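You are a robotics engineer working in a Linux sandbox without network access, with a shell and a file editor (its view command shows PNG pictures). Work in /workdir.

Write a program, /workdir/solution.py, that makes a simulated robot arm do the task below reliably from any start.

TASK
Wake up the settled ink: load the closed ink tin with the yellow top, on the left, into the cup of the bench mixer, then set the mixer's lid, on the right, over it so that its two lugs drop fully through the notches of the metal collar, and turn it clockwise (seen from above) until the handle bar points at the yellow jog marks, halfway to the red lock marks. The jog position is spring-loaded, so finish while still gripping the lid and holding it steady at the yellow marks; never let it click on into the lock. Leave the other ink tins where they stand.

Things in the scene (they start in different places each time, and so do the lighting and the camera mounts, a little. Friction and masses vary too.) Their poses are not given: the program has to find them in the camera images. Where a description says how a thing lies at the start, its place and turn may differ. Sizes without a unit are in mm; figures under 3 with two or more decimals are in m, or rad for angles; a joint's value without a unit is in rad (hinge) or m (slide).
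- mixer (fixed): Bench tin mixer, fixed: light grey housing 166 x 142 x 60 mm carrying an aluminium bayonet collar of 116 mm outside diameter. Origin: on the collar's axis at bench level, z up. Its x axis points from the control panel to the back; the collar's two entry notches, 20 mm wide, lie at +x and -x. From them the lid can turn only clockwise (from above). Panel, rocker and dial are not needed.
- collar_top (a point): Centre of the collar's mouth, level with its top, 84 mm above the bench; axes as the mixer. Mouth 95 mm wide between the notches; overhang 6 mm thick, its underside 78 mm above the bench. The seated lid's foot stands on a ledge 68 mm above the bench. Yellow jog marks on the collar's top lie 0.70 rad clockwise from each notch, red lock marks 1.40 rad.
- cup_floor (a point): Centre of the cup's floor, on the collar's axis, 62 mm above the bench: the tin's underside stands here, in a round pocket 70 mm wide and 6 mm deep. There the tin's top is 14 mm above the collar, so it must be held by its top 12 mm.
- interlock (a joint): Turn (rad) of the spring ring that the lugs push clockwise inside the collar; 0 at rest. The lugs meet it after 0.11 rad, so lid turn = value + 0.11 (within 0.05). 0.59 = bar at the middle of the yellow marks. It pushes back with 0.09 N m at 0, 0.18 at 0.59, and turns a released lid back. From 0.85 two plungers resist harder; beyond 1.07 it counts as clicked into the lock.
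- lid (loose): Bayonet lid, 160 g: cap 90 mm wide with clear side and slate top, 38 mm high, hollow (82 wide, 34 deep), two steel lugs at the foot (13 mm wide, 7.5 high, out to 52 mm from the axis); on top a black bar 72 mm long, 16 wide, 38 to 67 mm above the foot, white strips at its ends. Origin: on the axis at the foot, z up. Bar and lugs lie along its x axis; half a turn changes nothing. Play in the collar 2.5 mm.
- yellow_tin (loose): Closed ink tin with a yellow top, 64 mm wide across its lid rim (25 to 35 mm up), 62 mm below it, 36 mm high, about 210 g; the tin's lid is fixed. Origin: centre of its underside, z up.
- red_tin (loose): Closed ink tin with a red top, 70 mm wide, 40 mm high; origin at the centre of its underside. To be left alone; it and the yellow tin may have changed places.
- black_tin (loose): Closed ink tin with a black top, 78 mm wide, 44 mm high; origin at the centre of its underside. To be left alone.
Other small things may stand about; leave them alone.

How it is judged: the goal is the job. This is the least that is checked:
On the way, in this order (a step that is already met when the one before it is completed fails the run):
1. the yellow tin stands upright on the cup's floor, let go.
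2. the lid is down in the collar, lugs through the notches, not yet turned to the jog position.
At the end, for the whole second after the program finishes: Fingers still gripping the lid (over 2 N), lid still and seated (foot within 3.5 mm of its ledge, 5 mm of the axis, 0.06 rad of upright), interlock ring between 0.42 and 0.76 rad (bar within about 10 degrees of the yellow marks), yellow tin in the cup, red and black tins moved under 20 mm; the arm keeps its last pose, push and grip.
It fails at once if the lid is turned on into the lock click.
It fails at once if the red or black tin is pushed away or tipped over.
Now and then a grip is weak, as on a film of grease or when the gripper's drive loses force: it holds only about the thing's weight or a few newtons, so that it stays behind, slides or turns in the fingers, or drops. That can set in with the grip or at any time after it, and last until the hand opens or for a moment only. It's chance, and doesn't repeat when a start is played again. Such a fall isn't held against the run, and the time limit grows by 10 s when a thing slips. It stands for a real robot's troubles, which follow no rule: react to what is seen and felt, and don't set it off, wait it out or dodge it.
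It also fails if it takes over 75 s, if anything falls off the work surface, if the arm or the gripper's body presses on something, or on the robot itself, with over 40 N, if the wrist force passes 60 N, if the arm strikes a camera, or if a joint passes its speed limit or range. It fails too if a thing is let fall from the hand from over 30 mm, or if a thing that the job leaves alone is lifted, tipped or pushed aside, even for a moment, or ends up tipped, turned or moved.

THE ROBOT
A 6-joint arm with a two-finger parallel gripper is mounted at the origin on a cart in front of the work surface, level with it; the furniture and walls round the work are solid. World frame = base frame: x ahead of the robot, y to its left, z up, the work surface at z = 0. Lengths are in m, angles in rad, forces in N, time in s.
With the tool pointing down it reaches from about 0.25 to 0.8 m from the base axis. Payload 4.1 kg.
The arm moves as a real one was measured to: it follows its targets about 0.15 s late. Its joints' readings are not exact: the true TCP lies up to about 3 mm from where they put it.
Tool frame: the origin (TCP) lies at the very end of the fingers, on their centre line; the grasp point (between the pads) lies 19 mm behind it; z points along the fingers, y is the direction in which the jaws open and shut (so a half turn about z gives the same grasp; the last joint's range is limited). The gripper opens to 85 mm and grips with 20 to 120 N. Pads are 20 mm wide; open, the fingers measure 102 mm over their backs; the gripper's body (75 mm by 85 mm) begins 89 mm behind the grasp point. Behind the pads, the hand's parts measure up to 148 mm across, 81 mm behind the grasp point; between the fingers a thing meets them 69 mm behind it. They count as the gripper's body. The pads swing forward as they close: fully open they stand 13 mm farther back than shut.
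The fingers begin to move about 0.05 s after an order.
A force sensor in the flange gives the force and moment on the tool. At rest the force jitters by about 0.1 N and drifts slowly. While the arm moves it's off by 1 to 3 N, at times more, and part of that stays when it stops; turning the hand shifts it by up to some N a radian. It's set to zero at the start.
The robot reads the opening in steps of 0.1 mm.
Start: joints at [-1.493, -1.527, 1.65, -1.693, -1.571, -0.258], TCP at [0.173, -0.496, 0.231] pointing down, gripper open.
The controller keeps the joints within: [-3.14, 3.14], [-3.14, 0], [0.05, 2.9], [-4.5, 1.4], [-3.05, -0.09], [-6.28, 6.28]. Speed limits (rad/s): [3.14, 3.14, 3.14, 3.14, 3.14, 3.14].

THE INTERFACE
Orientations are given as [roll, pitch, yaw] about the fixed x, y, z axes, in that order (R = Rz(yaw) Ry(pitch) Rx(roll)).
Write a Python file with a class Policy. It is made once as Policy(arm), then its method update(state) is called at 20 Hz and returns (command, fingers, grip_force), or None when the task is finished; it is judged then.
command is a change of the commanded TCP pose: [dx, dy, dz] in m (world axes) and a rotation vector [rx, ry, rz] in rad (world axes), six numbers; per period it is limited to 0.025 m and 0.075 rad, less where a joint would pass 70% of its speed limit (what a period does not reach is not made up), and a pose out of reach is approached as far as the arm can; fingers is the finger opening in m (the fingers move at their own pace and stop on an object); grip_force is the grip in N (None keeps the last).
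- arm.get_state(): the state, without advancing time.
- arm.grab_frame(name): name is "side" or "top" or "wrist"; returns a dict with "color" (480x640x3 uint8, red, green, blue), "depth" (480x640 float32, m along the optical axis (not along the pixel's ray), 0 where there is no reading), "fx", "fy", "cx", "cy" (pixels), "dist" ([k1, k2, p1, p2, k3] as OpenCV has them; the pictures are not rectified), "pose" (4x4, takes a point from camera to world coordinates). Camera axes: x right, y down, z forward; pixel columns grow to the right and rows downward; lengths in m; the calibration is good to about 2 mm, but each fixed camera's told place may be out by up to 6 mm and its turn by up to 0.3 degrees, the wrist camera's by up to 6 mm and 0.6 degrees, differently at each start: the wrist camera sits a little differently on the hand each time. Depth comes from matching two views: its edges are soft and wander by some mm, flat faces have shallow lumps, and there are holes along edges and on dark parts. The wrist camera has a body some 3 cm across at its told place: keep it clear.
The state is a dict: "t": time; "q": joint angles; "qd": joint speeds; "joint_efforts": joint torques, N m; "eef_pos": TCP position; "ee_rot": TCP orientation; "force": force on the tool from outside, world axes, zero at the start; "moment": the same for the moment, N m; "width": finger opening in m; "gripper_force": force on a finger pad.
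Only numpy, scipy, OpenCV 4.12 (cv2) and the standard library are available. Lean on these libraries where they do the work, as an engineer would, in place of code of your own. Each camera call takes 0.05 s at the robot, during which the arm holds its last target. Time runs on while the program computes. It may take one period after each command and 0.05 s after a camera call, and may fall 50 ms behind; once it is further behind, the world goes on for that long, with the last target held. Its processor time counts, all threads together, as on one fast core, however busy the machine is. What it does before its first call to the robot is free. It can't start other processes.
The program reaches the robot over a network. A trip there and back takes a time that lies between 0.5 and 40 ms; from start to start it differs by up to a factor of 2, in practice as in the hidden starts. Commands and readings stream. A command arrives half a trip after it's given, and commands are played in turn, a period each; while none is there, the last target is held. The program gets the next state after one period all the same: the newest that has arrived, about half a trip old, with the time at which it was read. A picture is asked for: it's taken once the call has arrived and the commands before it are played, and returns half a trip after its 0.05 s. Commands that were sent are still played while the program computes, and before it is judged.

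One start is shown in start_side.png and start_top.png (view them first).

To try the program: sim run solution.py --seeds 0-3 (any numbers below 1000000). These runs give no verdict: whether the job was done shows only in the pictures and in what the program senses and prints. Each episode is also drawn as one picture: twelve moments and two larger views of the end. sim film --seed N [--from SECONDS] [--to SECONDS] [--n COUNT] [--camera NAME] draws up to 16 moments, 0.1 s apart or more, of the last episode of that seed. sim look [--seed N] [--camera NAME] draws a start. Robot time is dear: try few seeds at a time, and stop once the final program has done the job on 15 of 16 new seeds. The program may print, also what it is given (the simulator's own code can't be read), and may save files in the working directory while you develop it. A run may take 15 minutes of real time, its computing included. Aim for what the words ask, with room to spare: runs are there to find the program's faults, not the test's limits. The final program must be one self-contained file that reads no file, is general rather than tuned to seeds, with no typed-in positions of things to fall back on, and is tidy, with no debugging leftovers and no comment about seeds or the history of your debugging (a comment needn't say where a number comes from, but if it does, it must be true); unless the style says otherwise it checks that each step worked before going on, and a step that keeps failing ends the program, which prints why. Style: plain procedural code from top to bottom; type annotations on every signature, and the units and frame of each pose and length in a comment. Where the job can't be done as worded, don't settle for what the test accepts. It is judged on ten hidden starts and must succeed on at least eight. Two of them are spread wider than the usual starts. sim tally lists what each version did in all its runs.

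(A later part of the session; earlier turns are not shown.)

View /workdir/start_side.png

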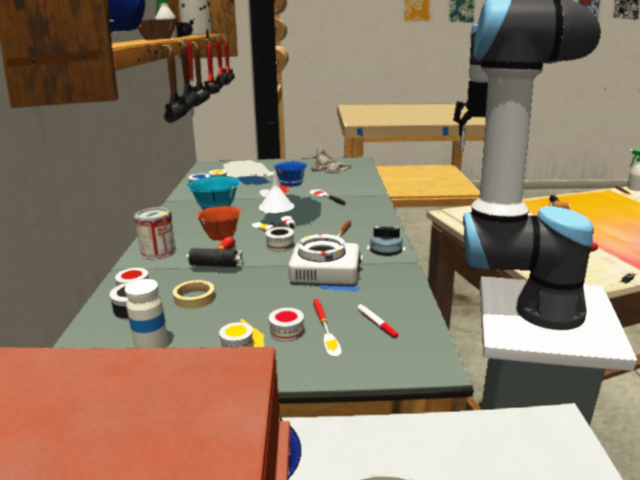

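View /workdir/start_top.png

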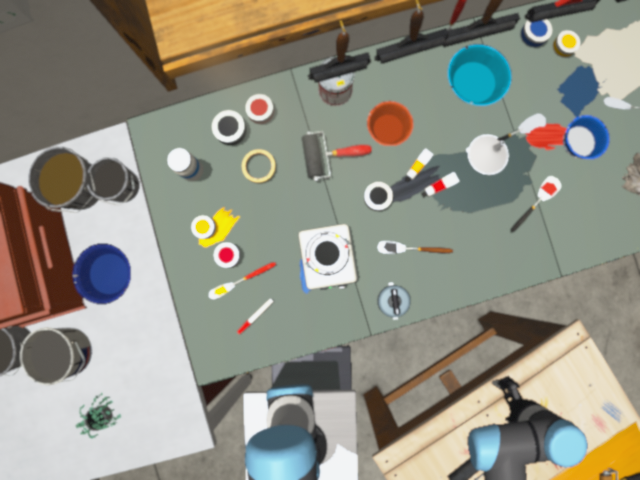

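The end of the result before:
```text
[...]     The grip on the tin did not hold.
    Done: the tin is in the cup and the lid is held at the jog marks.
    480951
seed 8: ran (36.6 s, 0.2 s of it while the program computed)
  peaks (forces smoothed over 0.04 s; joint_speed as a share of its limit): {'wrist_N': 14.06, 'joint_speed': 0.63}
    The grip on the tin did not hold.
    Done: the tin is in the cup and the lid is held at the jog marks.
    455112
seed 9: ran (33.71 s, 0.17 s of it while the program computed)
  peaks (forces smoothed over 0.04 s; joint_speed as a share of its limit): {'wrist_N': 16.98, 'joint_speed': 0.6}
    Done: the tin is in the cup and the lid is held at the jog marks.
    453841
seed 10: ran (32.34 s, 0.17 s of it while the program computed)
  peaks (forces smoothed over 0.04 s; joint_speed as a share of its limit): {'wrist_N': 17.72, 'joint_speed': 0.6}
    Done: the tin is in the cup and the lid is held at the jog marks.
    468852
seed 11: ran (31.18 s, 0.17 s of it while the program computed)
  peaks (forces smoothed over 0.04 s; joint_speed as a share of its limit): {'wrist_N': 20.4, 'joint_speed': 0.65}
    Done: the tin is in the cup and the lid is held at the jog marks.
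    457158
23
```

```bash
cd /workdir; awk '/^seed (4|7|8):/{p=1} /^seed (5|9):/{p=0} p' o.txt | cut -c1-170; grep -E "grip:" o.txt | cut -c1-120; sim film --seed 4 --from 23 --to 28 --n 12 --camera wrist
```

```text
seed 4: ran (43.19 s, 0.23 s of it while the program computed)
  peaks (forces smoothed over 0.04 s; joint_speed as a share of its limit): {'wrist_N': 14.27, 'joint_speed': 0.55}
  printed:
    2.9 see_mixer: [ 0.6113 -0.1265  0.    ] yaw -0.280 tilt 0.000 | tcp [ 0.6049 -0.1249  0.159 ] -1.571 w 0.0850 g 0 F [-0.8  1.3  0.2] Mz 0.01
    6.8 see_mixer: [ 0.6096 -0.1251  0.    ] yaw -0.278 tilt 0.000 | tcp [ 0.6113 -0.1265  0.159 ] 1.570 w 0.0850 g 0 F [5.7 2.7 0.1] Mz 0.08
    6.8 calibrate_on_mixer: [ 0.6104 -0.1258  0.    ] yaw -0.279 tilt 0.000 | tcp [ 0.6113 -0.1265  0.159 ] 1.570 w 0.0850 g 0 F [5.7 2.7 0.1] Mz 0.08
    8.9 see_tin: [ 0.5716  0.2954 -0.0001] yaw 0.000 tilt 0.008 | tcp [0.566  0.2962 0.159 ] 0.501 w 0.0850 g 0 F [ 5.3 -1.   0.1] Mz 0.06
    10.9 grip: True | tcp [0.5722 0.2956 0.0194] 0.500 w 0.0597 g 54 F [ 4.3 -1.  10.4] Mz 0.06
    14.3 see_tin: [ 0.6106 -0.1259  0.1007] yaw 0.000 tilt 0.007 | tcp [ 0.6103 -0.1258  0.1203] 0.500 w 0.0596 g 54 F [ 5.3  0.2 -2. ] Mz 0.05
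    18.3 touch_down: None | tcp [ 0.6102 -0.1259  0.0815] 0.500 w 0.0596 g 54 F [ 4.2 -0.3  0.7] Mz 0.09
    18.3 see_tin: [ 0.6104 -0.1261  0.062 ] yaw -0.000 tilt 0.007 | tcp [ 0.6102 -0.1259  0.0815] 0.500 w 0.0596 g 54 F [ 4.2 -0.3  0.7] Mz 0.09
    18.3 put_in: True | tcp [ 0.6102 -0.1259  0.0815] 0.500 w 0.0596 g 54 F [ 4.2 -0.3  0.7] Mz 0.09
    19.7 see_tin: [ 0.6101 -0.1262  0.0619] yaw -0.000 tilt 0.004 | tcp [ 0.6103 -0.126   0.1729] 0.500 w 0.0850 g 0 F [ 5.1 -0.2 -0.3] Mz 0.06
    21.0 see_lid: [ 0.4492 -0.2416 -0.0004] yaw 1.357 tilt 0.008 | tcp [ 0.4438 -0.2386  0.173 ] -0.278 w 0.0850 g 0 F [ 2.5 -0.9  0.2] Mz 0.02
    24.3 grip: True | tcp [ 0.4496 -0.2415  0.0469] 1.357 w 0.0128 g 51 F [5.4 2.4 4.6] Mz 0.07
    25.6 see_lid: None | tcp [ 0.4565 -0.2362  0.167 ] 1.285 w 0.0020 g 0 F [ 6.   1.7 -0.1] Mz 0.07
    26.0 touch_down: None | tcp [ 0.4566 -0.2362  0.167 ] 1.285 w 0.0020 g 0 F [ 5.9  1.8 -0.2] Mz 0.07
    26.0 see_lid: None | tcp [ 0.4566 -0.2362  0.167 ] 1.285 w 0.0020 g 0 F [ 5.9  1.8 -0.2] Mz 0.07
    26.0 put_in: False | tcp [ 0.4566 -0.2362  0.167 ] 1.285 w 0.0020 g 0 F [ 5.9  1.8 -0.2] Mz 0.07
    The grip on the lid did not hold.
    29.1 see_lid: [ 0.4206 -0.2627 -0.0003] yaw 1.222 tilt 0.008 | tcp [ 0.4566 -0.2362  0.21  ] -0.278 w 0.0850 g 0 F [ 2.8 -0.8 -0.5] Mz 0.02
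    30.1 see_lid: [ 0.4203 -0.262  -0.0005] yaw 1.218 tilt 0.004 | tcp [ 0.4207 -0.2626  0.1588] -0.279 w 0.0850 g 0 F [ 3.1 -1.2  0.3] Mz 0.03
    33.1 grip: True | tcp [ 0.4206 -0.262   0.0468] 1.218 w 0.0128 g 51 F [5.7 2.1 5. ] Mz 0.07
    35.9 see_lid: [ 0.6107 -0.126   0.1196] yaw -0.272 tilt 0.003 | tcp [ 0.6103 -0.1258  0.1668] -0.278 w 0.0128 g 50 F [ 2.4 -1.4 -1.6] Mz 0.03
    40.4 touch_down: None | tcp [ 0.61   -0.1257  0.1152] -0.285 w 0.0128 g 51 F [ 2.9 -1.4 -0.1] Mz 0.04
    40.4 see_lid: [ 0.6106 -0.1259  0.068 ] yaw -0.278 tilt 0.001 | tcp [ 0.61   -0.1257  0.1152] -0.285 w 0.0128 g 51 F [ 2.9 -1.4 -0.1] Mz 0.04
    40.4 put_in: True | tcp [ 0.61   -0.1257  0.1152] -0.285 w 0.0128 g 51 F [ 2.9 -1.4 -0.1] Mz 0.04
    40.4 see_lid: [ 0.6104 -0.1261  0.068 ] yaw -0.278 tilt 0.004 | tcp [ 0.61   -0.1257  0.1152] -0.285 w 0.0128 g 51 F [ 2.9 -1.4 -0.1] Mz 0.04
    41.8 see_lid: [ 0.6106 -0.1258  0.068 ] yaw -0.977 tilt 0.003 | tcp [ 0.6103 -0.1253  0.1152] -0.985 w 0.0128 g 51 F [ 1.4 -0.4 -0.1] Mz 0.19
    41.9 jog: True | tcp [ 0.6103 -0.1253  0.1153] -0.986 w 0.0128 g 51 F [ 1.2 -0.4 -0.3] Mz 0.20
    Done: the tin is in the cup and the lid is held at the jog marks.
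    481821
seed 7: ran (37.22 s, 0.17 s of it while the program computed)
  peaks (forces smoothed over 0.04 s; joint_speed as a share of its limit): {'wrist_N': 14.72, 'joint_speed': 0.62}
  printed:
    3.1 see_mixer: [ 0.5958 -0.0184  0.    ] yaw -0.177 tilt 0.000 | tcp [ 0.5957 -0.0194  0.159 ] -1.571 w 0.0850 g 0 F [-0.2 -1.2 -0.3] Mz -0.01
    7.0 see_mixer: [ 0.5918 -0.0207  0.    ] yaw -0.177 tilt 0.000 | tcp [ 0.5958 -0.0184  0.159 ] 1.570 w 0.0850 g 0 F [-4.7 -2.  -0. ] Mz 0.07
    7.0 calibrate_on_mixer: [ 0.5938 -0.0195  0.    ] yaw -0.177 tilt 0.000 | tcp [ 0.5958 -0.0184  0.159 ] 1.570 w 0.0850 g 0 F [-4.7 -2.  -0. ] Mz 0.07
    8.7 see_tin: [ 0.561   0.2827 -0.0001] yaw 0.000 tilt 0.009 | tcp [0.5614 0.282  0.159 ] 0.500 w 0.0850 g 0 F [-3.5  0.1 -0. ] Mz 0.04
    10.6 grip: True | tcp [0.5617 0.2829 0.0194] 0.500 w 0.0597 g 54 F [-4.6 -0.2 10.7] Mz 0.06
    11.4 see_tin: [0.561  0.2829 0.    ] yaw 0.000 tilt 0.001 | tcp [0.561  0.2827 0.0754] 0.500 w 0.0500 g 0 F [-3.2  0.3 -0.5] Mz 0.03
    11.8 touch_down: None | tcp [0.561  0.2827 0.0756] 0.500 w 0.0500 g 0 F [-2.7  0.2 -0.7] Mz 0.05
    11.8 see_tin: [0.5611 0.2827 0.    ] yaw 0.000 tilt 0.003 | tcp [0.561  0.2827 0.0756] 0.500 w 0.0500 g 0 F [-2.7  0.2 -0.7] Mz 0.05
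    11.8 put_in: False | tcp [0.561  0.2827 0.0756] 0.500 w 0.0500 g 0 F [-2.7  0.2 -0.7] Mz 0.05
    The grip on the tin did not hold.
    13.3 see_tin: [ 0.5613  0.2822 -0.0001] yaw 0.000 tilt 0.009 | tcp [0.561  0.2827 0.1729] 0.500 w 0.0850 g 0 F [-3.3  0.7 -0.2] Mz 0.05
    15.3 grip: True | tcp [0.562  0.2824 0.0194] 0.500 w 0.0597 g 54 F [-4.4 -0.  10.3] Mz 0.07
    17.9 see_tin: [ 0.5942 -0.0194  0.1008] yaw 0.000 tilt 0.005 | tcp [ 0.5937 -0.0195  0.1203] 0.500 w 0.0596 g 54 F [-3.8  1.6 -2.4] Mz 0.06
    22.0 touch_down: None | tcp [ 0.5935 -0.0197  0.0814] 0.500 w 0.0596 g 54 F [-4.6  0.9  0.5] Mz 0.07
    22.0 see_tin: [ 0.5939 -0.0197  0.062 ] yaw 0.000 tilt 0.005 | tcp [ 0.5935 -0.0197  0.0814] 0.500 w 0.0596 g 54 F [-4.6  0.9  0.5] Mz 0.07
    22.0 put_in: True | tcp [ 0.5935 -0.0197  0.0814] 0.500 w 0.0596 g 54 F [-4.6  0.9  0.5] Mz 0.07
    23.4 see_tin: [ 0.5935 -0.0201  0.0619] yaw 0.000 tilt 0.004 | tcp [ 0.5937 -0.0198  0.1729] 0.500 w 0.0850 g 0 F [-3.8  0.7 -0.9] Mz 0.05
    25.0 see_lid: [ 0.4282 -0.2648 -0.0003] yaw -1.056 tilt 0.007 | tcp [ 0.4314 -0.2671  0.173 ] -0.177 w 0.0850 g 0 F [-1.6  1.3  0.4] Mz 0.03
    27.4 grip: True | tcp [ 0.4286 -0.2648  0.047 ] -1.056 w 0.0128 g 51 F [-0.7  0.2  4.5] Mz 0.01
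    29.9 see_lid: [ 0.5935 -0.0195  0.1196] yaw -0.172 tilt 0.003 | tcp [ 0.5936 -0.0197  0.1668] -0.178 w 0.0128 g 51 F [-2.5  0.5 -1.7] Mz 0.02
    34.4 touch_down: None | tcp [ 0.5941 -0.0195  0.1154] -0.182 w 0.0128 g 51 F [-2.1  1.1  0.6] Mz 0.04
    34.4 see_lid: [ 0.594  -0.0194  0.0682] yaw -0.177 tilt 0.002 | tcp [ 0.5941 -0.0195  0.1154] -0.182 w 0.0128 g 51 F [-2.1  1.1  0.6] Mz 0.04
    34.4 put_in: True | tcp [ 0.5941 -0.0195  0.1154] -0.182 w 0.0128 g 51 F [-2.1  1.1  0.6] Mz 0.04
    34.4 see_lid: [ 0.5938 -0.0194  0.0682] yaw -0.177 tilt 0.004 | tcp [ 0.5941 -0.0195  0.1154] -0.182 w 0.0128 g 51 F [-2.1  1.1  0.6] Mz 0.04
    35.8 see_lid: [ 0.5942 -0.0197  0.0681] yaw -0.871 tilt 0.001 | tcp [ 0.594  -0.0196  0.1154] -0.881 w 0.0128 g 51 F [-0.9  0.7  0.1] Mz 0.19
    35.9 jog: True | tcp [ 0.594  -0.0196  0.1154] -0.882 w 0.0128 g 51 F [-0.9  0.4  0.4] Mz 0.20
    Done: the tin is in the cup and the lid is held at the jog marks.
    480951
seed 8: ran (36.6 s, 0.2 s of it while the program computed)
  peaks (forces smoothed over 0.04 s; joint_speed as a share of its limit): {'wrist_N': 14.06, 'joint_speed': 0.63}
  printed:
    2.7 see_mixer: [ 0.487  -0.0501  0.    ] yaw 0.208 tilt 0.000 | tcp [ 0.483  -0.0548  0.159 ] -1.571 w 0.0850 g 0 F [-1.5  0.9  0.1] Mz 0.03
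    6.6 see_mixer: [ 0.483  -0.0535  0.    ] yaw 0.205 tilt 0.000 | tcp [ 0.487  -0.0501  0.159 ] 1.570 w 0.0850 g 0 F [7.3 7.2 0.1] Mz 0.02
    6.6 calibrate_on_mixer: [ 0.485  -0.0518  0.    ] yaw 0.207 tilt 0.000 | tcp [ 0.487  -0.0501  0.159 ] 1.570 w 0.0850 g 0 F [7.3 7.2 0.1] Mz 0.02
    8.3 see_tin: [0.6237 0.238  0.0003] yaw 0.000 tilt 0.005 | tcp [0.6247 0.2368 0.159 ] 0.500 w 0.0850 g 0 F [ 7.7  1.7 -0.3] Mz -0.05
    10.2 grip: True | tcp [0.6243 0.2382 0.0198] 0.500 w 0.0596 g 55 F [ 6.2  2.6 10.2] Mz -0.05
    11.0 see_tin: [0.6239 0.2381 0.0003] yaw 0.000 tilt 0.007 | tcp [0.6238 0.238  0.0756] 0.500 w 0.0500 g 0 F [ 8.   2.2 -0.2] Mz -0.05
    11.4 touch_down: None | tcp [0.6237 0.238  0.0758] 0.500 w 0.0500 g 0 F [ 7.9  2.3 -0.3] Mz -0.06
    11.4 see_tin: [0.6239 0.2381 0.0002] yaw 0.000 tilt 0.004 | tcp [0.6237 0.238  0.0758] 0.500 w 0.0500 g 0 F [ 7.9  2.3 -0.3] Mz -0.06
    11.4 put_in: False | tcp [0.6237 0.238  0.0758] 0.500 w 0.0500 g 0 F [ 7.9  2.3 -0.3] Mz -0.06
    The grip on the tin did not hold.
    12.9 see_tin: [0.6239 0.2375 0.0003] yaw 0.000 tilt 0.011 | tcp [0.6237 0.238  0.1729] 0.500 w 0.0850 g 0 F [ 7.7  2.3 -0.5] Mz -0.06
    14.8 grip: True | tcp [0.6245 0.2376 0.0198] 0.500 w 0.0596 g 55 F [ 6.6  2.2 10. ] Mz -0.05
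    17.4 see_tin: [ 0.4856 -0.0514  0.1007] yaw 0.000 tilt 0.006 | tcp [ 0.485  -0.0515  0.1203] 0.500 w 0.0596 g 54 F [ 8.   2.7 -2.2] Mz -0.07
    21.6 touch_down: None | tcp [ 0.4846 -0.0522  0.0815] 0.500 w 0.0596 g 54 F [7.2 3.  0. ] Mz -0.07
    21.6 see_tin: [ 0.485  -0.052   0.0618] yaw -0.000 tilt 0.004 | tcp [ 0.4846 -0.0522  0.0815] 0.500 w 0.0596 g 54 F [7.2 3.  0. ] Mz -0.07
    21.6 put_in: True | tcp [ 0.4846 -0.0522  0.0815] 0.500 w 0.0596 g 54 F [7.2 3.  0. ] Mz -0.07
    23.0 see_tin: [ 0.4846 -0.0521  0.0618] yaw 0.000 tilt 0.005 | tcp [ 0.4846 -0.0523  0.1728] 0.500 w 0.0850 g 0 F [ 7.6  2.  -0. ] Mz -0.05
    24.4 see_lid: [ 0.4421 -0.2908 -0.    ] yaw 1.228 tilt 0.003 | tcp [ 0.4402 -0.2969  0.173 ] 0.207 w 0.0850 g 0 F [ 6.5  2.  -0.2] Mz -0.08
    26.9 grip: True | tcp [ 0.4424 -0.291   0.0473] 1.228 w 0.0127 g 51 F [7.8 6.6 4.8] Mz 0.01
    29.3 see_lid: [ 0.4848 -0.0518  0.1195] yaw 0.202 tilt 0.005 | tcp [ 0.4849 -0.0518  0.1669] 0.207 w 0.0127 g 51 F [ 6.8  0.3 -1.5] Mz -0.06
    33.8 touch_down: None | tcp [ 0.4849 -0.0518  0.1152] 0.211 w 0.0127 g 51 F [ 7.   0.8 -0.1] Mz -0.07
    33.8 see_lid: [ 0.4851 -0.0519  0.0679] yaw 0.206 tilt 0.003 | tcp [ 0.4849 -0.0518  0.1152] 0.211 w 0.0127 g 51 F [ 7.   0.8 -0.1] Mz -0.07
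    33.8 put_in: True | tcp [ 0.4849 -0.0518  0.1152] 0.211 w 0.0127 g 51 F [ 7.   0.8 -0.1] Mz -0.07
    33.8 see_lid: [ 0.4851 -0.0518  0.0679] yaw 0.206 tilt 0.001 | tcp [ 0.4849 -0.0518  0.1152] 0.211 w 0.0127 g 51 F [ 7.   0.8 -0.1] Mz -0.07
    35.2 see_lid: [ 0.4853 -0.0518  0.0679] yaw -0.486 tilt 0.001 | tcp [ 0.4849 -0.0516  0.1153] -0.487 w 0.0127 g 51 F [4.3 0.1 0.3] Mz 0.14
    35.3 jog: True | tcp [ 0.4849 -0.0516  0.1153] -0.488 w 0.0127 g 51 F [4.4 0.3 0.2] Mz 0.13
    Done: the tin is in the cup and the lid is held at the jog marks.
    455112
    10.7 grip: True | tcp [0.5796 0.2911 0.0196] 0.500 w 0.0597 g 54 F [-2.4  1.7 10.8] Mz 0.02
    23.2 grip: True | tcp [ 0.432  -0.2033  0.047 ] 0.159 w 0.0128 g 51 F [-1.2  2.8  5.7] Mz -0.00
    10.4 grip: True | tcp [0.5423 0.326  0.0197] 0.500 w 0.0597 g 54 F [-3.4 -1.2 10.4] Mz 0.01
    22.6 grip: True | tcp [ 0.4732 -0.2588  0.0474] 0.984 w 0.0127 g 51 F [-2.5 -0.6  4.4] Mz 0.00
    10.9 grip: True | tcp [0.5722 0.2956 0.0194] 0.500 w 0.0597 g 54 F [ 4.3 -1.  10.4] Mz 0.06
    24.3 grip: True | tcp [ 0.4496 -0.2415  0.0469] 1.357 w 0.0128 g 51 F [5.4 2.4 4.6] Mz 0.07
    33.1 grip: True | tcp [ 0.4206 -0.262   0.0468] 1.218 w 0.0128 g 51 F [5.7 2.1 5. ] Mz 0.07
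    10.9 grip: True | tcp [0.6563 0.2746 0.0195] 0.500 w 0.0596 g 55 F [-1.8 -4.1  9.2] Mz 0.17
    23.9 grip: True | tcp [ 0.4266 -0.3801  0.0469] 0.722 w 0.0128 g 51 F [-1.4 -4.5  4. ] Mz 0.20
    10.8 grip: True | tcp [0.6299 0.3099 0.0194] 0.500 w 0.0599 g 55 F [-6.7 -3.   9.6] Mz -0.18
    23.7 grip: True | tcp [ 0.4351 -0.2839  0.0469] 0.972 w 0.0128 g 51 F [-5.6 -4.2  4.8] Mz -0.23
    10.6 grip: True | tcp [0.5617 0.2829 0.0194] 0.500 w 0.0597 g 54 F [-4.6 -0.2 10.7] Mz 0.06
    15.3 grip: True | tcp [0.562  0.2824 0.0194] 0.500 w 0.0597 g 54 F [-4.4 -0.  10.3] Mz 0.07
    27.4 grip: True | tcp [ 0.4286 -0.2648  0.047 ] -1.056 w 0.0128 g 51 F [-0.7  0.2  4.5] Mz 0.01
    10.2 grip: True | tcp [0.6243 0.2382 0.0198] 0.500 w 0.0596 g 55 F [ 6.2  2.6 10.2] Mz -0.05
    14.8 grip: True | tcp [0.6245 0.2376 0.0198] 0.500 w 0.0596 g 55 F [ 6.6  2.2 10. ] Mz -0.05
    26.9 grip: True | tcp [ 0.4424 -0.291   0.0473] 1.228 w 0.0127 g 51 F [7.8 6.6 4.8] Mz 0.01
    10.8 grip: True | tcp [0.5472 0.2541 0.0192] 0.500 w 0.0599 g 53 F [-5.   2.6 12.8] Mz -0.02
    23.9 grip: True | tcp [ 0.4408 -0.189   0.0468] -1.116 w 0.0128 g 51 F [-1.   1.1  5.5] Mz -0.00
    10.3 grip: True | tcp [0.5655 0.1455 0.019 ] 0.500 w 0.0597 g 52 F [-1.4 -2.1 13.4] Mz 0.08
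    22.4 grip: True | tcp [ 0.4298 -0.3994  0.047 ] 0.572 w 0.0128 g 51 F [ 1.6 -2.2  3.9] Mz 0.06
    10.3 grip: True | tcp [0.5096 0.2588 0.0195] 0.500 w 0.0599 g 52 F [ 0.3  0.6 13.8] Mz 0.01
    22.0 grip: True | tcp [ 0.4081 -0.2121  0.0471] -0.168 w 0.0128 g 51 F [1.  1.3 5.5] Mz 0.01
picture: /workdir/pics/part_0_4.png
```

View /workdir/pics/part_0_4.png

```bash
cd /workdir; python3 - <<'E'
import pickle
for k,a,b in(('481821',24.2,25.7),('480951',10.5,11.3)):
  for s,t in pickle.load(open(f'd/r_{k}.pkl','rb'))[1]:
    if a<s['t']<b: print(round(s['t'],2),t[2].round(3),s['eef_pos'].round(3),round(s['width'],4),round(s['gripper_force'],1),s['force'].round(1))
E
```

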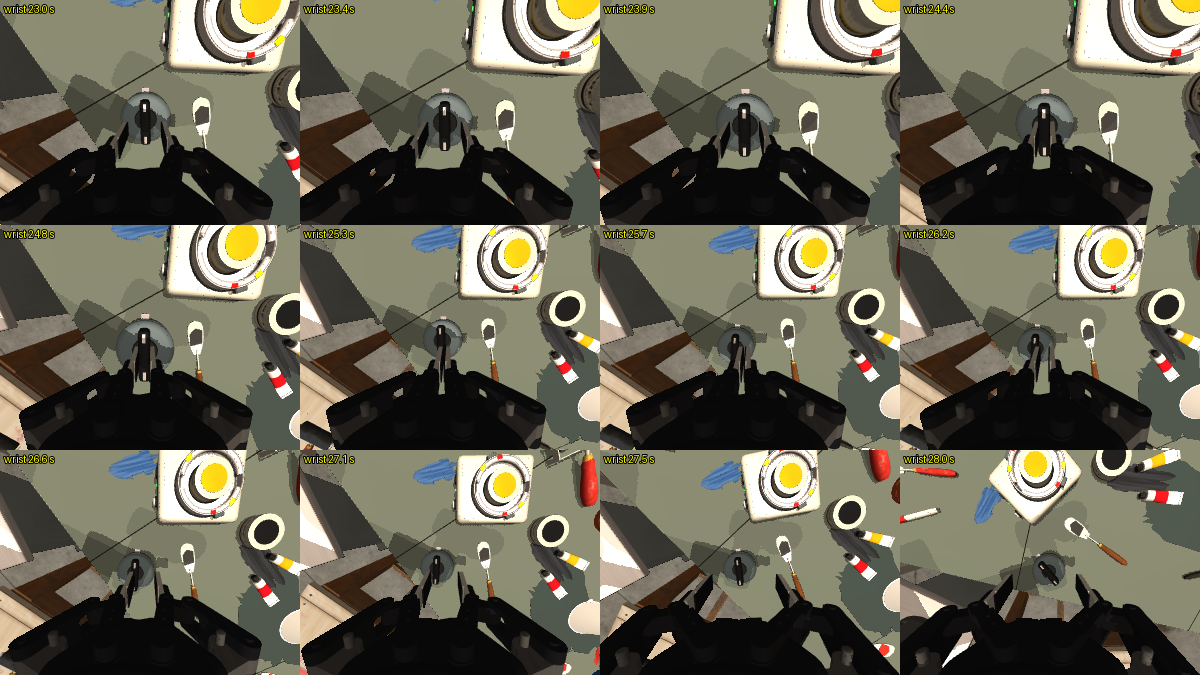

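```text
24.21 0.047 [ 0.45  -0.241  0.047] 0.0128 51.2 [5.5 2.2 4.7]
24.26 0.047 [ 0.45  -0.241  0.047] 0.0128 51.2 [5.4 2.4 4.6]
24.31 0.048 [ 0.45  -0.242  0.047] 0.0128 51.2 [5.6 2.4 4.5]
24.36 0.053 [ 0.45  -0.241  0.047] 0.0128 50.7 [ 6.4  1.9 -1.8]
24.41 0.06 [ 0.449 -0.241  0.048] 0.0128 50.6 [ 6.2  2.2 -2.7]
24.46 0.069 [ 0.449 -0.241  0.05 ] 0.0128 50.6 [ 6.6  2.3 -3.9]
24.51 0.081 [ 0.449 -0.241  0.055] 0.0128 50.6 [ 6.   2.8 -4. ]
24.56 0.093 [ 0.449 -0.241  0.062] 0.0128 50.6 [ 5.9  3.  -4. ]
24.61 0.107 [ 0.449 -0.241  0.071] 0.0128 50.6 [ 6.2  3.1 -4.2]
24.66 0.12 [ 0.449 -0.241  0.082] 0.0128 50.6 [ 6.1  3.4 -3.2]
24.71 0.133 [ 0.45  -0.241  0.094] 0.0128 50.6 [ 6.2  3.3 -2.9]
24.76 0.144 [ 0.45  -0.242  0.106] 0.0128 50.6 [ 7.8  2.2 -2.1]
24.81 0.154 [ 0.45  -0.242  0.119] 0.0128 50.6 [ 6.2  1.6 -1.1]
24.86 0.161 [ 0.45  -0.242  0.131] 0.0128 50.6 [ 5.8  2.1 -0.7]
24.91 0.165 [ 0.45  -0.242  0.142] 0.0128 50.6 [ 5.7  1.5 -2. ]
24.96 0.167 [ 0.45  -0.242  0.151] 0.0128 50.6 [ 5.7  1.7 -1.9]
25.01 0.167 [ 0.45  -0.242  0.157] 0.0128 50.6 [ 5.9  1.1 -0.8]
25.06 0.167 [ 0.45  -0.242  0.162] 0.0144 29.7 [ 6.3  1.7 -1.5]
25.11 0.167 [ 0.45  -0.241  0.164] 0.0152 12.1 [ 6.3  1.4 -0.7]
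25.16 0.167 [ 0.45  -0.241  0.166] 0.0151 8.6 [ 6.2  2.  -0.7]
25.21 0.167 [ 0.451 -0.24   0.166] 0.0041 0.0 [6.  2.3 0.1]
25.26 0.167 [ 0.453 -0.239  0.167] 0.0021 0.0 [ 5.4  2.1 -0.2]
25.31 0.167 [ 0.454 -0.238  0.167] 0.002 0.0 [ 6.1  1.9 -0.2]
25.36 0.167 [ 0.455 -0.237  0.167] 0.002 0.0 [6.2 2.  0.1]
25.41 0.167 [ 0.456 -0.237  0.167] 0.002 0.0 [5.9 2.  0.1]
25.46 0.167 [ 0.456 -0.236  0.167] 0.002 0.0 [ 6.1  1.8 -0.3]
25.51 0.167 [ 0.456 -0.236  0.167] 0.002 0.0 [ 5.9  1.5 -0.3]
25.56 0.167 [ 0.456 -0.236  0.167] 0.002 0.0 [ 6.   1.5 -0.2]
25.61 0.167 [ 0.457 -0.236  0.167] 0.002 0.0 [ 6.   1.7 -0.1]
10.53 0.018 [0.562 0.283 0.019] 0.0597 53.7 [-2.5  1.1  7.6]
10.58 0.018 [0.562 0.283 0.019] 0.0597 54.1 [-4.5  0.2 10.5]
10.63 0.018 [0.562 0.283 0.019] 0.0597 54.1 [-4.6 -0.2 10.7]
10.68 0.02 [0.562 0.283 0.019] 0.0597 53.9 [-3.5  0.9  5.3]
10.73 0.024 [0.562 0.283 0.019] 0.0597 53.6 [-2.3  0.8  2.4]
10.78 0.031 [0.561 0.283 0.02 ] 0.063 8.4 [-3.8 -0.1 -1.3]
10.83 0.04 [0.561 0.283 0.022] 0.063 8.0 [-3.5  1.  -1.1]
10.88 0.051 [0.561 0.283 0.027] 0.063 6.2 [-4.   1.1 -1.5]
10.93 0.063 [0.561 0.283 0.034] 0.0603 0.0 [-3.3  1.2 -1.7]
10.98 0.076 [0.561 0.283 0.042] 0.0508 0.0 [-2.8  1.2 -1.6]
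11.03 0.076 [0.561 0.283 0.053] 0.05 0.0 [-2.7  0.7 -0.6]
11.08 0.076 [0.561 0.283 0.062] 0.05 0.0 [-3.2  1.   0.7]
11.13 0.076 [0.562 0.283 0.069] 0.05 0.0 [-3.8  1.1  0.6]
11.18 0.076 [0.561 0.283 0.072] 0.05 0.0 [-4.   0.7  0.6]
11.23 0.076 [0.561 0.283 0.074] 0.05 0.0 [-3.9  0.9 -0. ]
11.28 0.076 [0.561 0.283 0.075] 0.05 0.0 [-3.4  0.5 -0.4]
```

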